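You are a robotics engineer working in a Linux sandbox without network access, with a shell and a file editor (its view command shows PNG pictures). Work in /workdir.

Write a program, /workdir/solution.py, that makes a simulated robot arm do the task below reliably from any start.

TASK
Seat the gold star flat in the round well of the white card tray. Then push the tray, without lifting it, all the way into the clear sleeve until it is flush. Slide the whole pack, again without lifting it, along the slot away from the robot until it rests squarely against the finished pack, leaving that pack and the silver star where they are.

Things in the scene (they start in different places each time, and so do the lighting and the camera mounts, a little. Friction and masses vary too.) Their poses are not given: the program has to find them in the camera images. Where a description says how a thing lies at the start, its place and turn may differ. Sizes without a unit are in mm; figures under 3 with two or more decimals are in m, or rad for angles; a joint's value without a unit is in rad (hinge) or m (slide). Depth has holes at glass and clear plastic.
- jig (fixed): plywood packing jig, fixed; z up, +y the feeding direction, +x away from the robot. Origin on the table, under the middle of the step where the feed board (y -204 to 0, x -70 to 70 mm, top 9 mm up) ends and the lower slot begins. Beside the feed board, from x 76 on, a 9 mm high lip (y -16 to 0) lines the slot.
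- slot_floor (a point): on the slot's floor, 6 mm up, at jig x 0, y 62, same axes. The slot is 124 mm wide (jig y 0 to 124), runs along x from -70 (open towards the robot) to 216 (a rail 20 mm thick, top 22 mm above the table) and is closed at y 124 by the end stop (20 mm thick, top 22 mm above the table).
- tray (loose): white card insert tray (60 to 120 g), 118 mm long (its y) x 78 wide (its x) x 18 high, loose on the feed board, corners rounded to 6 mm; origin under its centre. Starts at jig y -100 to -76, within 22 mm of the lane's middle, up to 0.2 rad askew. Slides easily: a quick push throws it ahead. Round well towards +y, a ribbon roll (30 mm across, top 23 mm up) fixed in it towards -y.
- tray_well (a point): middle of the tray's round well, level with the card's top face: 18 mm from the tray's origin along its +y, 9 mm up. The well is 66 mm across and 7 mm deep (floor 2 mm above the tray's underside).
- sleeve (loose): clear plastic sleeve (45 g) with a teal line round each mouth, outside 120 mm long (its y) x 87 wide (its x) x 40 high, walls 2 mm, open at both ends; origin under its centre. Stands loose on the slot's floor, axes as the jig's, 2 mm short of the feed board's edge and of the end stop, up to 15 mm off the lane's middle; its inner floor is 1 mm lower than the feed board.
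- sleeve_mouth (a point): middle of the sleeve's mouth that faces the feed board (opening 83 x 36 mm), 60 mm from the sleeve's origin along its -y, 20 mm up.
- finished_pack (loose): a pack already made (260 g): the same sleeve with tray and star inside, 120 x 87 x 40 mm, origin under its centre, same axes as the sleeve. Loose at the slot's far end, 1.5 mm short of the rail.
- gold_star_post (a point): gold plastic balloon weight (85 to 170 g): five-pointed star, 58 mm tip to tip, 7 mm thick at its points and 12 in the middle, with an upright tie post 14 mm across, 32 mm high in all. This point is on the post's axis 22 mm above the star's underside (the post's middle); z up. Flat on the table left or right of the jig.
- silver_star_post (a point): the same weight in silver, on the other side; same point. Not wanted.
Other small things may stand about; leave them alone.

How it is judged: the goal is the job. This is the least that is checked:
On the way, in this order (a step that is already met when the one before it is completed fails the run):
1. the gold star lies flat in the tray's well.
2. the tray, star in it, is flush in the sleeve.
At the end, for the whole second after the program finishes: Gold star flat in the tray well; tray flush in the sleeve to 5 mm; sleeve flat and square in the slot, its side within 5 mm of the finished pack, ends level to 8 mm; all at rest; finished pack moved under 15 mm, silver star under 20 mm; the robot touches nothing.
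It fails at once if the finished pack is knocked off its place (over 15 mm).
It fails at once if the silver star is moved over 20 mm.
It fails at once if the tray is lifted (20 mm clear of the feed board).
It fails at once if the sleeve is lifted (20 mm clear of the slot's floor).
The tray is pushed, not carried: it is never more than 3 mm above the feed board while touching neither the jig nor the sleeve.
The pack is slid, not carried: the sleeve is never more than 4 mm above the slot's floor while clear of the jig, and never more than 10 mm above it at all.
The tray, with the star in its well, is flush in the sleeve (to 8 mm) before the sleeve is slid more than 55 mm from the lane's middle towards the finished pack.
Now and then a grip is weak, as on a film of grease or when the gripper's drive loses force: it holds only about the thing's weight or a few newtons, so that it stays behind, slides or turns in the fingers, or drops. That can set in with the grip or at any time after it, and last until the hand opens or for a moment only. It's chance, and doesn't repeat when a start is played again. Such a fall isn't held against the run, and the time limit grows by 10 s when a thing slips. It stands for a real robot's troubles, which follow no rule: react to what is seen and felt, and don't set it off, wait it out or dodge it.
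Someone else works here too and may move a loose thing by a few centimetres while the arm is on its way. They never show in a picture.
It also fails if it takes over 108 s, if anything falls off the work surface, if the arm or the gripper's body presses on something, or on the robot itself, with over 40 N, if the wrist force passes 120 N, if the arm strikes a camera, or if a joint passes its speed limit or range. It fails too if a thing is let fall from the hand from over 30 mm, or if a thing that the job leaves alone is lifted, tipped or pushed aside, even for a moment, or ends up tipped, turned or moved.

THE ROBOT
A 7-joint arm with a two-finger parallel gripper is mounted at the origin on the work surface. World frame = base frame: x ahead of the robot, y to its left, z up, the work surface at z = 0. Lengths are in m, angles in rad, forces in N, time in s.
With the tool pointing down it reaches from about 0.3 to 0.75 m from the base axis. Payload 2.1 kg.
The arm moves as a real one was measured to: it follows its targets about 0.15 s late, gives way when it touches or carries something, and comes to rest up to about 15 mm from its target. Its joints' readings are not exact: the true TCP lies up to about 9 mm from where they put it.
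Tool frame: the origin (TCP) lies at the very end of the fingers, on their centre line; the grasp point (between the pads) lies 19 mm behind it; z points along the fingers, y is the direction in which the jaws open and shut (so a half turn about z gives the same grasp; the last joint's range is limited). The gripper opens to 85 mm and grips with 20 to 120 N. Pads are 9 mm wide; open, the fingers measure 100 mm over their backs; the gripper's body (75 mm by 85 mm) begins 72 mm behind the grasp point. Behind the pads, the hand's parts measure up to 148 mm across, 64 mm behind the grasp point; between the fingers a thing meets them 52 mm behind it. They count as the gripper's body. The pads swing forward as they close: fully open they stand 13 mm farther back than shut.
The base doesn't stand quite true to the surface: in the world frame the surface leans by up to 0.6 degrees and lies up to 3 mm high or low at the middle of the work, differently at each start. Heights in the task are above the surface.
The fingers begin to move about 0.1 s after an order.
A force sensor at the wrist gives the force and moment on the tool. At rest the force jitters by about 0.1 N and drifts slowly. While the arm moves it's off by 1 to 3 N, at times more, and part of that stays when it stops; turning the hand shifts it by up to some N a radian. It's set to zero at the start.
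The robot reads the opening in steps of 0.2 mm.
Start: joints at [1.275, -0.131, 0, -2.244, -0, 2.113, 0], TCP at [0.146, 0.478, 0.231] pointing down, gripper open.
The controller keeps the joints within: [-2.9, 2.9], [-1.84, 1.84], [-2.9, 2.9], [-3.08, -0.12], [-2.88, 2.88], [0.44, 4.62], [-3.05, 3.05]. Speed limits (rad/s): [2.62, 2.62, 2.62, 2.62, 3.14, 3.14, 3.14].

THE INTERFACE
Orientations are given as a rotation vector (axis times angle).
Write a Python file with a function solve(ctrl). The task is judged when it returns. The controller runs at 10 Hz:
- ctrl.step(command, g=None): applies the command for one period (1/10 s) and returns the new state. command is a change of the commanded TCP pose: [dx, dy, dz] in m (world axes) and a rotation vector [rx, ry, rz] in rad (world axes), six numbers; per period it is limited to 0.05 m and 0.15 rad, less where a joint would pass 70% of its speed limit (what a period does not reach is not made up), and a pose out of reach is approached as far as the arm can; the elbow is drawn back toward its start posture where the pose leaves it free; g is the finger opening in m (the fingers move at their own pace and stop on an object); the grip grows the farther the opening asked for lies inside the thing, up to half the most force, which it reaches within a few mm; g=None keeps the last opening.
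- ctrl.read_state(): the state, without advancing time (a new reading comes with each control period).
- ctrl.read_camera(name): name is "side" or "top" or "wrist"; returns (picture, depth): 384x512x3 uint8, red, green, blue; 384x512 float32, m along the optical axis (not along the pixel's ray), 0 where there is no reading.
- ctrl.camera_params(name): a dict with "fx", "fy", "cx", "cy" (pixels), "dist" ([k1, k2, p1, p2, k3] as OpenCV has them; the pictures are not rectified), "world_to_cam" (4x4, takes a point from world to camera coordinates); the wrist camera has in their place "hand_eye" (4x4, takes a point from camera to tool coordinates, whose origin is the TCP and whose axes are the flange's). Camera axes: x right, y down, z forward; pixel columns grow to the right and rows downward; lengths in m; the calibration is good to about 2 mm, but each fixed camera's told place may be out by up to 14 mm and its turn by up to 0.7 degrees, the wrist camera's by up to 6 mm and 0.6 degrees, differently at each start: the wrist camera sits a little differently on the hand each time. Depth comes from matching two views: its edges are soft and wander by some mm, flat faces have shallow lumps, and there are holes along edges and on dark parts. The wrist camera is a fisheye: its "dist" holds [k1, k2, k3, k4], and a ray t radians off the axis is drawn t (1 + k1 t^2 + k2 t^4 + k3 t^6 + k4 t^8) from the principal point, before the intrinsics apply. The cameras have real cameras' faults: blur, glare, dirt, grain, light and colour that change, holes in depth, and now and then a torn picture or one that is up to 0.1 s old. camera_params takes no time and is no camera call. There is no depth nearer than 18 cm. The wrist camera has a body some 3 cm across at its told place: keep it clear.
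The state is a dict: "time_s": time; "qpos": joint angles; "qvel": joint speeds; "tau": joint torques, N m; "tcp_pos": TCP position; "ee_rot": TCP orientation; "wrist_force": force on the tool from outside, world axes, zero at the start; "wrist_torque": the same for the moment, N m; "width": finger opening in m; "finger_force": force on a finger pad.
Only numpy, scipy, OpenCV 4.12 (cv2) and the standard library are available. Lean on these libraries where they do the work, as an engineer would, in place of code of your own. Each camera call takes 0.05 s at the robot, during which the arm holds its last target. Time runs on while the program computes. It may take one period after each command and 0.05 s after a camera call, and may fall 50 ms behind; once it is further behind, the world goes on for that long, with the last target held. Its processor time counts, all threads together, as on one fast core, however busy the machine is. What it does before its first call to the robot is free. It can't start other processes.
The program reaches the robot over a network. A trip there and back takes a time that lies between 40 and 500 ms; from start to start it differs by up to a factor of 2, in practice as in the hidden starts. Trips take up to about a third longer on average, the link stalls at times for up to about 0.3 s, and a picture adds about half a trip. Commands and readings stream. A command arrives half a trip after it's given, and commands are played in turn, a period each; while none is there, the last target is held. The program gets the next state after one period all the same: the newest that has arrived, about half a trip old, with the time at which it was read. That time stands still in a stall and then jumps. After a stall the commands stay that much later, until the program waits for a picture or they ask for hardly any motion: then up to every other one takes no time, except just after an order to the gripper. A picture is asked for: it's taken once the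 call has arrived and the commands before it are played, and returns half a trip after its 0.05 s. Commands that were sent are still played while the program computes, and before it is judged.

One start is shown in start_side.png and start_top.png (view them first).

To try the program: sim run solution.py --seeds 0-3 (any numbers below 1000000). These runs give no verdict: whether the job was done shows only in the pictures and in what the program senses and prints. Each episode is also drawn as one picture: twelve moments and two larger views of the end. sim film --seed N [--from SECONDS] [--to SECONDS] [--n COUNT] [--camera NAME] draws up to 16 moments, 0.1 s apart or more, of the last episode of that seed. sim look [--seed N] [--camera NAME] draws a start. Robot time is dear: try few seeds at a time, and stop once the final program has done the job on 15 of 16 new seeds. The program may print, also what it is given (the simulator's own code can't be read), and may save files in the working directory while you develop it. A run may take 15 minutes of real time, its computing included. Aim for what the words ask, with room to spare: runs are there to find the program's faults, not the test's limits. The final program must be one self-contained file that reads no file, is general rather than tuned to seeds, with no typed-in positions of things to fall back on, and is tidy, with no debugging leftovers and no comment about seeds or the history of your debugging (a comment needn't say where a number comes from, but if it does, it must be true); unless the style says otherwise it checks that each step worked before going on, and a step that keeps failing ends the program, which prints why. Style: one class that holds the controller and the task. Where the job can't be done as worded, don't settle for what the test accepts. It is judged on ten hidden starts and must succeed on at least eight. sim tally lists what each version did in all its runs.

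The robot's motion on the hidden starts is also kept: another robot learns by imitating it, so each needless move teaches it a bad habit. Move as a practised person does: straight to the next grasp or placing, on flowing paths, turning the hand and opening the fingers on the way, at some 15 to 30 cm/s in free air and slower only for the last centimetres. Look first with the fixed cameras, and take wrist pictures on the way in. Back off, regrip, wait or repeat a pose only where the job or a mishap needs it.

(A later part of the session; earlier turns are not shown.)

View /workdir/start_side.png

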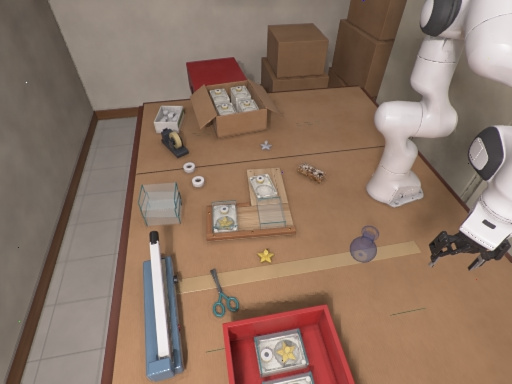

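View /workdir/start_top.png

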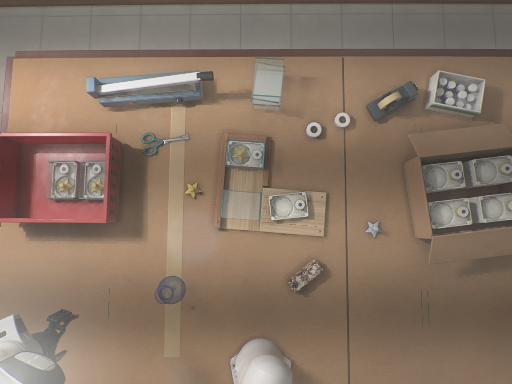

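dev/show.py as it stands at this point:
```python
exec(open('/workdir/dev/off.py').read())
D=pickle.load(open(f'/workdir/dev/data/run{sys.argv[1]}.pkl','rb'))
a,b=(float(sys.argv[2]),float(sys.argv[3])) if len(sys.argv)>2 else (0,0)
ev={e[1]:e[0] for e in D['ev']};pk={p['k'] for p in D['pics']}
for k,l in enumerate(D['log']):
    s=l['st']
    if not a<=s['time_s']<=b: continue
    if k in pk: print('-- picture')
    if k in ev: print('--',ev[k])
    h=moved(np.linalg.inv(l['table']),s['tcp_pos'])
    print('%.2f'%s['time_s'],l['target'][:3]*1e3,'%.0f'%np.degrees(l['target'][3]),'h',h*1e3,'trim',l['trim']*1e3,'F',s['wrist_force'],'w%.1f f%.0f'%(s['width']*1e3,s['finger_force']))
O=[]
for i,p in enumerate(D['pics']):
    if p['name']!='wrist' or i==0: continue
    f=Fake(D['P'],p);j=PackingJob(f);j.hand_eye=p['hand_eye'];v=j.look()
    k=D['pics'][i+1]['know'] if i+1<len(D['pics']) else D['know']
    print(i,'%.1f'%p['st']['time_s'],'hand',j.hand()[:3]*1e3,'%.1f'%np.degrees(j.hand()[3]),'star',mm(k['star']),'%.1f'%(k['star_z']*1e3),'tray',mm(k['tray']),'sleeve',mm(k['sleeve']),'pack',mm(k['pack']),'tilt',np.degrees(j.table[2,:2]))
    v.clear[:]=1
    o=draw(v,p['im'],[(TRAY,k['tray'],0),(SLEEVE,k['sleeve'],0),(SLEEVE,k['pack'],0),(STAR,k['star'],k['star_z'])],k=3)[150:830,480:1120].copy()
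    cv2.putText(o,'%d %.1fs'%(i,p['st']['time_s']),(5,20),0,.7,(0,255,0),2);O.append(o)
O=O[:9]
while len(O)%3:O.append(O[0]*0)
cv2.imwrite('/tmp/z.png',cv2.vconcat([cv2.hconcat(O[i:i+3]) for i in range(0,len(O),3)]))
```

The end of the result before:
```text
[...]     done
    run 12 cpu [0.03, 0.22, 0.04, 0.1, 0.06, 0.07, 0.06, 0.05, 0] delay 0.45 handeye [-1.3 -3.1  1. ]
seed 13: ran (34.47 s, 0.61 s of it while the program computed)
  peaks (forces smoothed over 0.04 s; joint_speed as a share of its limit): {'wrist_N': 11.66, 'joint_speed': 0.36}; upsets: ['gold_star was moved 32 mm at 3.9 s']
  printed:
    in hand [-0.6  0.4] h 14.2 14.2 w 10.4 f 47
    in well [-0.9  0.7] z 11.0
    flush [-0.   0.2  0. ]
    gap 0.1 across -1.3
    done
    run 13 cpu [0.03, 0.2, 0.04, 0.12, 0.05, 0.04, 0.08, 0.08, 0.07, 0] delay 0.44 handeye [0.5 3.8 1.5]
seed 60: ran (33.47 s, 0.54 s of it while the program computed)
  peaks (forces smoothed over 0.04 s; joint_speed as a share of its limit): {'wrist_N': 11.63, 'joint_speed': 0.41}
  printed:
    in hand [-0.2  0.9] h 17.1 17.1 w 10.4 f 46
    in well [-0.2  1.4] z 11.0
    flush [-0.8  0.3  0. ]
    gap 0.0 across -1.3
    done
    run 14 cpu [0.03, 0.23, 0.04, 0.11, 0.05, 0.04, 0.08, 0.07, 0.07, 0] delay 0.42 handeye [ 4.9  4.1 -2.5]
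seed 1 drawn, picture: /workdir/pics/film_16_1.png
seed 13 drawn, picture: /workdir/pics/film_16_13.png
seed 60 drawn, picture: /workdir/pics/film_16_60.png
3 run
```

View /workdir/pics/film_16_60.png

```bash
cd /workdir; python3 dev/show.py 14 0 40 | cut -c1-125 | awk 'NR%2==0 || /--/'
```

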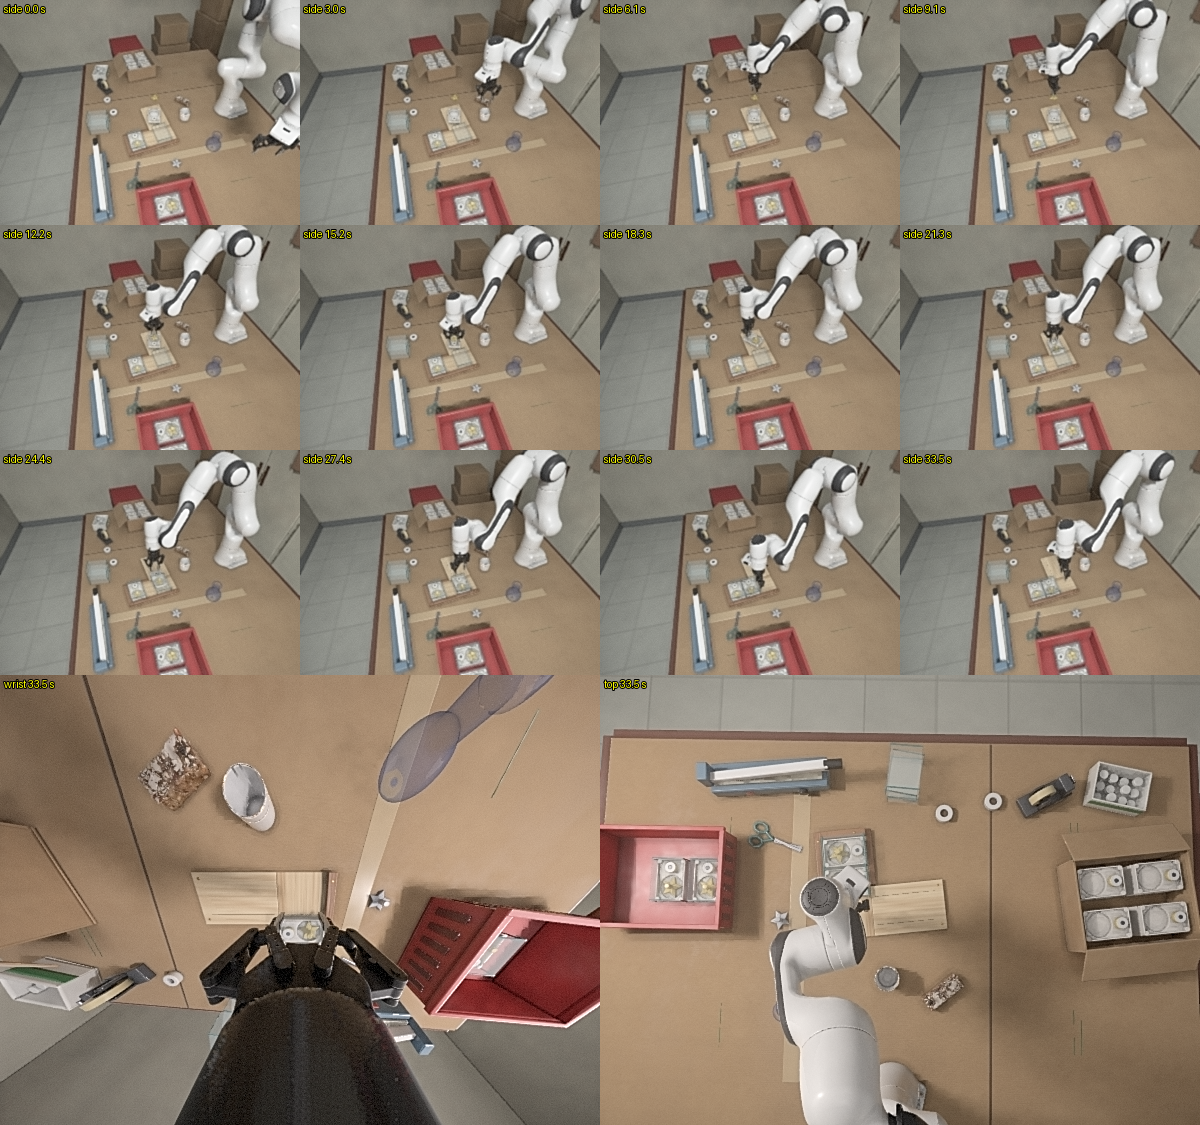

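```text
-- picture
-- pick_star
0.99 [150.4 467.3 228.2] 73 h [145.6 477.9 229.2] trim [0. 0. 0.] F [ 0.1  0.1 -0. ] w85.3 f0
1.17 [168.7 427.1 224.4] 73 h [145.7 477.5 228.8] trim [0. 0. 0.] F [-0.1  0.4 -0.3] w75.8 f0
1.38 [191.7 376.3 219.5] 73 h [154.2 464.2 224. ] trim [0. 0. 0.] F [ 0.1  0.9 -0. ] w44.4 f0
1.60 [214.8 325.5 214.6] 74 h [180.2 419.  220. ] trim [0. 0. 0.] F [-0.2  1.1 -0.7] w42.0 f0
1.79 [237.8 274.7 209.7] 74 h [203.6 367.3 216.7] trim [0. 0. 0.] F [ 0.3 -0.1  0.7] w42.0 f0
1.99 [260.9 223.9 204.8] 74 h [225.1 314.9 212.2] trim [0. 0. 0.] F [-0.1  0.2  0.1] w42.0 f0
2.18 [284.  173.1 199.9] 74 h [246.9 266.1 207.3] trim [0. 0. 0.] F [-0.1  0.5  0.6] w42.0 f0
2.37 [307.  122.3 195. ] 74 h [268.1 219.9 202.7] trim [0. 0. 0.] F [ 0.3 -0.5  0.4] w42.0 f0
2.59 [330.1  71.5 190.1] 74 h [293.  161.4 197.6] trim [0. 0. 0.] F [-0.3 -0.1 -0.2] w42.0 f0
2.80 [353.1  20.7 185.2] 75 h [314.5 107.2 193.4] trim [0. 0. 0.] F [ 0.9 -0.2  0.9] w42.0 f0
2.93 [376.2 -30.1 180.3] 75 h [324.5  72.4 190. ] trim [0. 0. 0.] F [-0.5 -0.1 -0.7] w42.0 f0
3.20 [399.2 -80.9 175.4] 75 h [353.5  11.4 188.2] trim [0. 0. 0.] F [-0.1 -0.8  0.3] w42.0 f0
3.38 [ 421.3 -129.5  164.9] 75 h [368.3 -13.  182.5] trim [0. 0. 0.] F [0.1 2.7 0.1] w42.0 f0
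3.60 [ 440.2 -171.2  136.4] 75 h [392.  -65.9 178.2] trim [0. 0. 0.] F [ 0.2  0.2 -0.1] w42.0 f0
3.77 [ 456.8 -207.7  101.5] 75 h [ 409.7 -113.9  173.4] trim [0. 0. 0.] F [ 1.  -0.2  0.2] w42.0 f0
3.97 [ 465.2 -226.3   83.5] 76 h [ 426.6 -150.8  156.3] trim [0. 0. 0.] F [ 0.6 -0.3  0.6] w42.0 f0
4.17 [ 465.9 -227.9   82. ] 76 h [ 443.5 -184.9  122.7] trim [0. 0. 0.] F [-0.4  1.2 -0.6] w42.0 f0
-- picture
4.93 [ 467.1 -226.4   74.9] 73 h [ 468.2 -228.2   69.8] trim [-0.2  0.4  1.4] F [ 0.3  0.1 -0.3] w42.0 f0
5.12 [ 465.6 -226.4   70.5] 62 h [ 469.  -228.1   70.3] trim [-0.6  1.   3.8] F [ 0.4  0.  -0.4] w42.0 f0
5.32 [ 463.8 -226.4   65. ] 48 h [ 467.2 -226.1   72.3] trim [-1.   1.2  4.4] F [0.  0.2 0.7] w42.0 f0
5.53 [ 462.  -226.4   59.5] 34 h [ 465.2 -224.5   70.2] trim [-0.8  0.5  4. ] F [-0.6 -0.3 -0.5] w42.0 f0
5.74 [ 460.2 -226.4   54. ] 21 h [ 462.4 -223.6   65.6] trim [-0.4 -0.3  4.2] F [-0.6 -0.1 -0.2] w42.0 f0
5.93 [ 458.4 -226.4   48.4] 7 h [ 460.2 -224.4   61.5] trim [ 0.2 -0.9  4.2] F [ 0.1 -0.4 -0.4] w42.0 f0
6.12 [ 457.4 -226.4   42.3] -1 h [ 458.3 -225.9   56.4] trim [ 0.9 -1.   3.9] F [-0.8 -0.1 -0. ] w42.0 f0
6.32 [ 457.3 -226.4   35.4] -2 h [ 457.1 -226.6   51. ] trim [ 1.5 -0.8  3.8] F [-0.  -0.5  0.6] w42.0 f0
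6.53 [ 457.3 -226.4   28.4] -2 h [ 456.8 -226.5   44.3] trim [ 1.6 -0.7  3.9] F [-0.5  0.5 -0.6] w42.0 f0
6.73 [ 457.3 -226.4   21.4] -2 h [ 457.  -226.3   36.7] trim [ 1.6 -0.8  4. ] F [-0.3  0.  -0.2] w42.0 f0
6.93 [ 457.3 -226.4   16.2] -2 h [ 456.9 -226.5   29.7] trim [ 1.7 -0.8  4. ] F [-0.3  0.1 -0.1] w42.0 f0
7.13 [ 457.3 -226.4   15. ] -2 h [ 456.9 -226.3   23.1] trim [ 1.7 -0.8  4. ] F [-0.1  0.5 -0.2] w42.0 f0
-- grip
7.23 [ 457.3 -226.4   15. ] -2 h [ 456.8 -226.4   20.3] trim [ 1.7 -0.8  4. ] F [-0.4  0.  -0.3] w42.0 f0
7.43 [ 457.3 -226.4   15. ] -2 h [ 457.1 -226.    17.6] trim [ 1.7 -0.8  4. ] F [-0.4 -0.1  0.3] w42.0 f0
7.58 [ 457.3 -226.4   15. ] -2 h [ 457.3 -225.9   17. ] trim [ 1.7 -0.8  4. ] F [-0.7  0.1 -0.2] w23.6 f0
-- place_star
7.93 [ 457.3 -226.4   21.7] -2 h [ 457.5 -226.1   16.9] trim [ 1.6 -0.9  3.5] F [-1.1  0.2  0.9] w10.4 f47
8.13 [ 457.3 -226.4   47. ] -2 h [ 457.4 -226.1   17. ] trim [ 1.6 -1.   2.8] F [-0.5 -0.4 -0.4] w10.4 f46
8.30 [ 459.  -220.5   73.3] 1 h [ 458.4 -226.4   18.9] trim [ 1.5 -1.1  2.8] F [-0.4  0.5 -2. ] w10.4 f46
8.54 [ 466.5 -195.6   81.8] 11 h [ 461.4 -228.9   45. ] trim [ 1.2 -1.   3.1] F [-0.7 -0.3 -1.7] w10.4 f46
8.74 [ 476.6 -162.2   82. ] 24 h [ 465.  -219.4   76.2] trim [ 1.2 -1.   3.1] F [-1.5 -0.5  0.2] w10.4 f46
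8.94 [ 486.7 -128.5   82. ] 38 h [ 472.7 -190.7   85.2] trim [ 1.2 -1.   3.1] F [ 0.6 -0.1 -0.2] w10.4 f46
9.12 [496.9 -94.8  82. ] 52 h [ 479.4 -159.3   82. ] trim [ 1.2 -1.   3.1] F [ 0.  -0.9 -0.7] w10.4 f46
9.32 [506.9 -61.4  82. ] 66 h [ 489.4 -123.8   81.6] trim [ 1.2 -1.   3.1] F [ 0.1  0.2 -0.9] w10.4 f46
9.53 [514.4 -36.7  82. ] 76 h [497.1 -89.7  81.7] trim [ 1.2 -1.   3.1] F [ 0.2  0.5 -2.1] w10.4 f46
9.72 [516.1 -30.8  82. ] 78 h [506.2 -56.8  84.6] trim [ 1.2 -1.   3.1] F [-0.1 -0.8 -1.4] w10.4 f46
9.93 [516.1 -30.8  82. ] 78 h [514.6 -32.1  84.1] trim [ 1.2 -1.   3.1] F [ 0.1  0.8 -1.1] w10.4 f46
-- picture
10.67 [515.4 -31.6  79.5] 78 h [516.9 -29.5  80.5] trim [ 1.2 -1.   3.1] F [ 0.1  0.2 -1.2] w10.4 f46
10.88 [509.4 -41.4  69.8] 78 h [516.9 -29.6  80.5] trim [ 0.8 -1.7  3.1] F [ 0.1  0.4 -1.1] w10.4 f46
11.07 [502.7 -52.   56.2] 78 h [514.2 -33.3  78.3] trim [ 0.7 -1.7  3.1] F [ 0.3  0.9 -0.7] w10.4 f46
11.07 [501.8 -53.5  48.2] 78 h [514.2 -33.3  78.3] trim [ 0.7 -1.7  3.1] F [ 0.3  0.9 -0.7] w10.4 f46
11.48 [501.8 -53.5  41.2] 78 h [500.8 -55.2  54.4] trim [ 1.  -1.2  2.7] F [ 0.   0.2 -2. ] w10.4 f46
11.68 [501.8 -53.5  41.2] 78 h [501.3 -55.1  52.1] trim [ 1.3 -0.4  2.4] F [ 0.2  0.3 -0.8] w10.4 f46
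11.89 [501.8 -53.5  41.2] 78 h [500.4 -54.8  44.5] trim [ 1.4 -0.2  2.4] F [ 0.2  0.4 -1.3] w10.4 f46
12.08 [501.8 -53.5  41.2] 78 h [500.6 -54.7  40. ] trim [ 1.9 -0.   2.5] F [ 0.   0.1 -1.3] w10.4 f46
12.28 [501.8 -53.5  37.7] 78 h [501.  -54.5  40.1] trim [2.1 0.4 3. ] F [ 0.1  0.3 -1.2] w10.4 f46
12.49 [501.8 -53.5  31.3] 78 h [502.5 -54.3  41.1] trim [2.1 0.5 3.2] F [ 0.3  0.2 -1.2] w10.4 f46
12.67 [501.8 -53.5  28.3] 78 h [502.8 -53.8  41.1] trim [1.6 0.7 3. ] F [ 0.1  0.2 -1.1] w10.4 f46
12.89 [501.8 -53.5  28.1] 78 h [501.7 -53.4  35.3] trim [1.6 0.6 2.7] F [ 0.2  0.4 -0.9] w10.4 f46
13.06 [501.8 -53.5  28.1] 78 h [501.5 -53.1  29.7] trim [1.6 0.6 2.7] F [ 0.5  0.2 -1.1] w10.4 f46
13.28 [501.8 -53.5  28.1] 78 h [501.8 -53.   28. ] trim [1.7 0.5 2.7] F [ 0.5  0.5 -1. ] w10.4 f46
-- picture
-- take_tray
13.84 [502.6 -53.1  28.5] 78 h [502.6 -53.3  28.4] trim [1.7 0.5 2.7] F [0.4 0.4 0. ] w42.0 f0
14.05 [504.5 -43.3  28.2] 78 h [502.6 -53.3  28.4] trim [1.6 0.2 2.8] F [0.4 0.4 0.1] w42.0 f0
14.24 [508.2 -24.5  27.7] 78 h [503.  -52.5  28.7] trim [1.6 0.1 2.8] F [ 0.1 -0.5 -0.3] w42.0 f0
14.41 [511.6  -7.5  26.3] 78 h [505.4 -43.2  29.6] trim [1.4 0.2 2.5] F [ 0.1 -0.7 -0.4] w42.0 f0
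14.65 [512.9  -0.7  23.2] 77 h [509.3 -18.2  30. ] trim [1.2 0.2 2.2] F [0.  0.7 0.1] w42.0 f0
14.83 [512.9  -0.7  23.2] 77 h [512.   -3.5  28.5] trim [ 1.4 -0.1  1.5] F [ 0.3  0.5 -0.4] w42.0 f0
15.05 [513.   -0.3  22.3] 77 h [512.6   1.6  24.5] trim [ 1.5 -0.8  0.6] F [ 0.3 -0.1 -0.3] w42.0 f0
15.22 [513.   -0.3  22. ] 77 h [513.1   1.6  23.7] trim [ 1.5 -1.4  0.8] F [ 0.1  0.1 -0.2] w42.0 f0
15.44 [513.   -0.3  22. ] 77 h [513.1   0.7  22.5] trim [ 1.5 -1.4  0.8] F [ 0.3  0.4 -0.1] w42.0 f0
-- picture
-- steer_tray
16.00 [513.5  -0.6  21.7] 77 h [513.7   0.3  22.3] trim [ 1.5 -1.4  0.8] F [ 0.1  0.7 -0.5] w26.5 f45
16.21 [517.9  -4.2  21.6] 70 h [513.7   0.3  22.3] trim [ 1.2 -1.8  0.8] F [ 0.2  1.2 -0.3] w26.5 f45
16.40 [525.7 -11.8  21.3] 57 h [514.4  -1.4  22.3] trim [ 1.  -1.8  0.8] F [-0.3  0.7 -0.5] w26.5 f45
16.61 [532.4 -21.   21.3] 43 h [519.5  -9.   22.4] trim [ 1.3 -1.5  0.8] F [-0.6  0.7  0.3] w26.5 f45
16.81 [537.5 -29.9  21.3] 29 h [526.9 -18.3  22.4] trim [ 2.  -0.7  0.8] F [ 0.1 -0.9  1. ] w26.5 f45
17.00 [540.6 -38.2  21.3] 16 h [532.9 -25.9  22.3] trim [ 2.7 -0.3  0.8] F [-0.8 -0.1  0.9] w26.5 f45
17.21 [541.8 -46.6  21.3] 2 h [538.2 -34.1  22.3] trim [ 3.  -0.1  0.8] F [-1.7 -0.4  1.1] w26.5 f45
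17.41 [541.  -55.   21.3] -12 h [541.5 -41.9  22.2] trim [ 3.1 -0.2  0.8] F [-1.1  0.   1.3] w26.5 f45
17.61 [538.2 -62.9  21.3] -26 h [542.5 -49.3  22.2] trim [ 3.1 -0.2  0.8] F [-1.1  0.3  1.2] w26.5 f45
17.77 [533.6 -69.9  21.3] -39 h [542.1 -55.5  22.2] trim [ 2.7 -0.   0.8] F [-0.2  0.3 -0.3] w26.5 f45
18.01 [527.5 -75.7  21.3] -53 h [539.7 -65.2  22.1] trim [2.2 0.1 0.8] F [-1.3  1.1  2.2] w26.5 f45
18.20 [520.1 -79.8  21.3] -67 h [537.  -70.3  21.9] trim [1.5 0.6 0.8] F [-1.1  1.5  2.6] w26.5 f45
18.33 [512.7 -82.1  21.3] -80 h [533.1 -73.6  21.9] trim [0.9 1.  0.8] F [-0.7  2.5  3.1] w26.5 f45
18.62 [509.  -82.9  21.3] -86 h [522.5 -78.6  22. ] trim [0.9 0.8 0.8] F [-0.4  1.6  2.2] w26.5 f45
18.81 [508.8 -83.   21.3] -86 h [515.9 -80.   22. ] trim [1.  0.5 0.8] F [0.1 2.4 2.4] w26.5 f45
19.02 [508.8 -83.   21.3] -86 h [512.  -80.8  22. ] trim [ 0.9 -0.   0.8] F [-0.1  1.9  2.9] w26.5 f45
-- picture
19.57 [508.9 -82.3  21.9] -86 h [511.1 -80.8  22.6] trim [ 0.7 -0.2  0.8] F [-0.6  2.4  2.5] w26.5 f45
19.74 [510.  -74.4  21.8] -86 h [511.1 -80.8  22.6] trim [-0.4 -1.2  0.8] F [-0.9  1.6  3.2] w26.5 f45
19.97 [512.3 -59.2  21.7] -85 h [511.  -80.6  22.4] trim [-0.9 -1.3  0.8] F [-1.  -0.6  2.8] w26.5 f45
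20.16 [514.2 -44.7  21.6] -84 h [511.8 -75.4  22.4] trim [-1.3 -1.   0.8] F [-1.  -2.5  3. ] w26.5 f45
20.36 [514.4 -35.   21.6] -84 h [514.2 -56.9  22.4] trim [-1.5 -0.9  0.8] F [-0.9 -1.5  2.7] w26.5 f45
20.56 [513.7 -27.9  21.6] -84 h [515.4 -44.   22.4] trim [-2.  -0.9  0.8] F [-0.7 -1.6  2.6] w26.5 f45
20.77 [512.9 -21.   21.6] -84 h [515.3 -35.8  22.4] trim [-2.2 -0.8  0.8] F [-0.2 -1.6  2.8] w26.5 f45
20.95 [512.1 -14.   21.6] -84 h [514.6 -30.6  22.4] trim [-2.3 -0.8  0.8] F [-0.5 -2.   2.8] w26.5 f45
21.17 [511.3  -7.8  21.6] -84 h [513.4 -22.5  22.5] trim [-2.4 -0.6  0.8] F [-0.2 -1.9  2.6] w26.5 f45
21.32 [511.   -5.   21.6] -84 h [512.6 -16.9  22.5] trim [-2.5 -0.6  0.8] F [-0.5 -1.7  2.7] w26.5 f45
21.56 [511.   -4.8  21.6] -84 h [511.7  -9.9  22.5] trim [-2.5 -0.5  0.8] F [-0.2 -1.5  2.6] w26.5 f45
21.73 [511.   -4.8  21.6] -84 h [511.4  -8.   22.5] trim [-2.5 -0.5  0.8] F [-0.1 -1.3  2.3] w26.5 f45
-- picture
-- push_tray
22.35 [507.8  -4.7  24.5] -84 h [507.7  -5.3  21.2] trim [ 1.5 -1.4  0.8] F [-0.3  0.5 -0.5] w38.0 f0
22.48 [508.9 -11.5  33.7] -84 h [507.7  -5.4  21.1] trim [ 1.5 -1.4  0.8] F [-0.3  1.1 -0.1] w38.0 f0
22.77 [512.5 -33.7  35.5] -84 h [509.4 -11.   24.2] trim [ 1.5 -1.4  0.8] F [-0.5  1.1 -0.9] w38.0 f0
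22.90 [514.5 -46.3  26.3] -84 h [511.1 -17.4  29.8] trim [ 0.7 -1.4  0.8] F [-0.9  1.4  0. ] w38.0 f0
23.16 [514.1 -42.2  15.8] -83 h [511.3 -46.5  34.8] trim [ 0.7 -1.4  0.8] F [-0.6 -0.5  0.2] w38.0 f0
23.37 [512.4 -28.6  13.5] -83 h [511.2 -51.2  23.9] trim [ 1.4 -1.4  0.8] F [-0.3 -0.3 -0.4] w38.0 f0
23.52 [510.5 -12.7  13.5] -83 h [511.5 -40.9  14. ] trim [ 2.7 -1.4  0.8] F [-0.3  0.5 -0.6] w38.0 f0
23.77 [508.6   3.2  13.5] -83 h [514.  -26.4  12.1] trim [ 2.8 -1.4  0.8] F [-1.1 -5.2  0.3] w38.0 f3
23.98 [506.7  19.   13.5] -83 h [514.3 -13.3  12.1] trim [ 1.9 -1.4  0.8] F [-1.2 -4.4  0.9] w38.0 f2
24.17 [504.8  34.9  13.5] -83 h [513.    2.6  12.2] trim [ 0.4 -1.4  0.8] F [-1.  -6.4  1.5] w38.0 f4
24.34 [503.   49.6  13.5] -83 h [511.4  12.6  12.9] trim [-0.1 -1.4  0.8] F [ 0.1 -6.3  0.1] w38.0 f3
24.57 [501.8  59.6  13.5] -83 h [508.9  32.2  12.5] trim [-0.6 -1.4  0.8] F [ 0.7 -6.1  0.4] w38.0 f3
24.74 [500.9  66.7  13.5] -83 h [507.4  44.   12.4] trim [-1.9 -1.4  0.8] F [ 1.  -5.   0.5] w38.0 f3
24.94 [500.1  73.6  13.5] -83 h [506.1  53.1  12.4] trim [-2.8 -1.4  0.8] F [ 1.7 -5.7  0.1] w38.0 f3
25.15 [499.2  80.6  13.5] -83 h [505.   59.3  12.4] trim [-3.4 -1.4  0.8] F [ 2.1 -5.6 -0.2] w38.0 f3
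25.34 [499.2  80.6  13.5] -83 h [504.3  65.5  12.2] trim [-3.5 -1.4  0.8] F [  1.4 -11.8   0.9] w38.0 f7
25.55 [499.2  80.6  13.5] -83 h [503.8  65.5  12.8] trim [-3.5 -1.4  0.8] F [  2.4 -10.5   0.4] w38.0 f6
-- picture
-- slide_pack
26.17 [504.2  62.2  11.8] -83 h [503.8  65.5  11.8] trim [ 1.5 -1.4  0.8] F [ 2.6 -9.9  0.4] w38.0 f5
26.38 [505.4  52.2  17.2] -83 h [503.8  63.5  11.5] trim [ 1.5 -1.4  0.8] F [-0.6  0.4 -0.4] w55.2 f0
26.56 [505.4  48.2  38.9] -82 h [503.6  58.7  10.9] trim [ 1.5 -1.3  0.8] F [-0.8  1.1 -0.3] w59.9 f0
26.77 [500.   53.7  54.6] -76 h [506.6  50.6  18.3] trim [ 1.5 -0.9  0.8] F [ 0.1 -0.3 -1.3] w59.9 f0
26.93 [489.4  64.5  56. ] -62 h [508.4  49.9  35.7] trim [ 1.5 -0.9  0.8] F [-0.4 -0.1 -0.3] w59.9 f0
27.18 [478.4  75.8  56. ] -49 h [500.7  58.2  56.9] trim [ 1.5 -2.   0.8] F [-0.7  0.5  0.1] w59.9 f0
27.38 [467.4  87.2  56. ] -35 h [490.8  61.6  54.3] trim [ 1.5 -2.3  0.8] F [-0.7 -0.1  0.1] w59.9 f0
27.55 [456.4  98.5  56. ] -21 h [482.8  71.5  52.5] trim [ 1.5 -1.3  0.8] F [-0.3  0.4 -0.4] w59.9 f0
27.77 [445.4 109.8  56. ] -7 h [471.   83.4  52.7] trim [ 1.5 -1.3  0.8] F [-0.6  0.2 -0.5] w59.9 f0
27.97 [436.6 118.9  52.8] 4 h [460.2  95.2  53.2] trim [ 1.5 -1.3  0.8] F [-0.3  0.4 -0. ] w59.9 f0
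28.17 [434.1 121.4  40.4] 7 h [449.1 107.8  53.2] trim [ 1.5 -1.3  0.8] F [-0.2 -0.1 -0.2] w59.9 f0
28.37 [434.1 121.5  24.5] 7 h [439.  118.5  51.7] trim [ 1.5 -1.7  0.8] F [-0.9  0.8 -0. ] w59.9 f0
28.57 [437.4 121.8  11.8] 7 h [433.2 119.8  43. ] trim [ 1.5 -1.7  0.8] F [ 0.3  0.2 -0.3] w59.9 f0
28.77 [449.9 123.3   8.4] 7 h [432.2 118.9  28.3] trim [ 1.5 -0.7  0.8] F [-0.2  0.2 -0.3] w59.9 f0
28.95 [465.8 125.2   8.4] 7 h [433.8 118.7  14.4] trim [ 1.5 -0.1  0.8] F [-0.8  0.  -0.6] w59.9 f0
29.17 [481.7 127.    8.4] 7 h [446.8 122.2   9.4] trim [1.5 0.3 0.8] F [-0.7  0.2 -0.9] w59.9 f0
29.35 [497.2 128.9   8.4] 7 h [460.8 124.5   9.6] trim [1.5 0.2 0.8] F [-0.9  0.4 -0.6] w59.9 f0
29.57 [508.7 130.2   8.4] 7 h [478.7 126.4   9.7] trim [1.5 0.2 0.8] F [-1.2 -0.2 -0.7] w59.9 f0
29.77 [516.  131.1   8.4] 7 h [494.5 128.1   9.6] trim [1.5 0.2 0.8] F [-0.9 -0.6 -0.2] w59.9 f0
29.98 [523.  131.9   8.4] 7 h [507.  129.4   9.5] trim [1.5 0.3 0.8] F [-1.3 -0.1  0.3] w59.9 f0
30.17 [526.5 132.3   8.4] 7 h [514.4 130.2   9.4] trim [1.5 0.6 0.8] F [-1.4 -0.5  0.6] w59.9 f0
30.34 [526.5 132.3   8.4] 7 h [516.5 130.3   9.5] trim [1.5 0.6 0.8] F [-4.8 -0.7  0.9] w59.9 f2
30.57 [515.8 130.2   9.6] 7 h [516.3 130.2   9.6] trim [ 1.5 -1.4  0.8] F [-7.3 -1.4  3.4] w60.1 f4
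30.77 [508.1 129.3  10.2] 7 h [516.3 130.2   9.6] trim [ 1.5 -1.4  0.8] F [-7.2 -1.3  3. ] w60.1 f3
30.96 [497.  128.   21.5] 7 h [516.  129.8   9.1] trim [ 1.5 -1.4  0.8] F [-1.2  0.6  0.5] w60.1 f1
31.12 [491.2 127.3  49.2] 7 h [514.2 127.7   6.7] trim [ 1.4 -1.3  1. ] F [ 0.3 -0.2 -0.4] w59.9 f0
31.38 [487.7 126.9  74.7] 7 h [503.3 129.2  13.6] trim [ 1.2 -0.6  2.4] F [-0.3 -0.2 -1.5] w59.9 f0
31.54 [486.7 126.8  81.9] 7 h [499.9 128.6  35.6] trim [ 1.1 -1.   1.9] F [-0.4 -0.4 -1. ] w59.9 f0
2 4.7 hand [ 468.  -227.    69.9] 75.1 star [ 457.3 -226.4  -13.9] 0.0 tray [514.5 -38.7 168. ] sleeve [505.  117.    4.3] pa
4 13.8 hand [502.6 -53.3  28.4] 78.2 star [501.2 -54.4 139.4] 11.0 tray [505.2 -35.5 167.5] sleeve [505.  117.    4.3] pack [
6 19.4 hand [511.2 -80.8  22.6] -85.5 star [501.2 -54.4 139.4] 11.0 tray [507.4  30.5   6.5] sleeve [496.3 126.9   6.5] pack 
8 25.9 hand [503.8  65.5  11.8] -83.6 star [501.2 -54.4 139.4] 11.0 tray [566.7 137.    6.7] sleeve [567.5 137.1   6.7] pack
```

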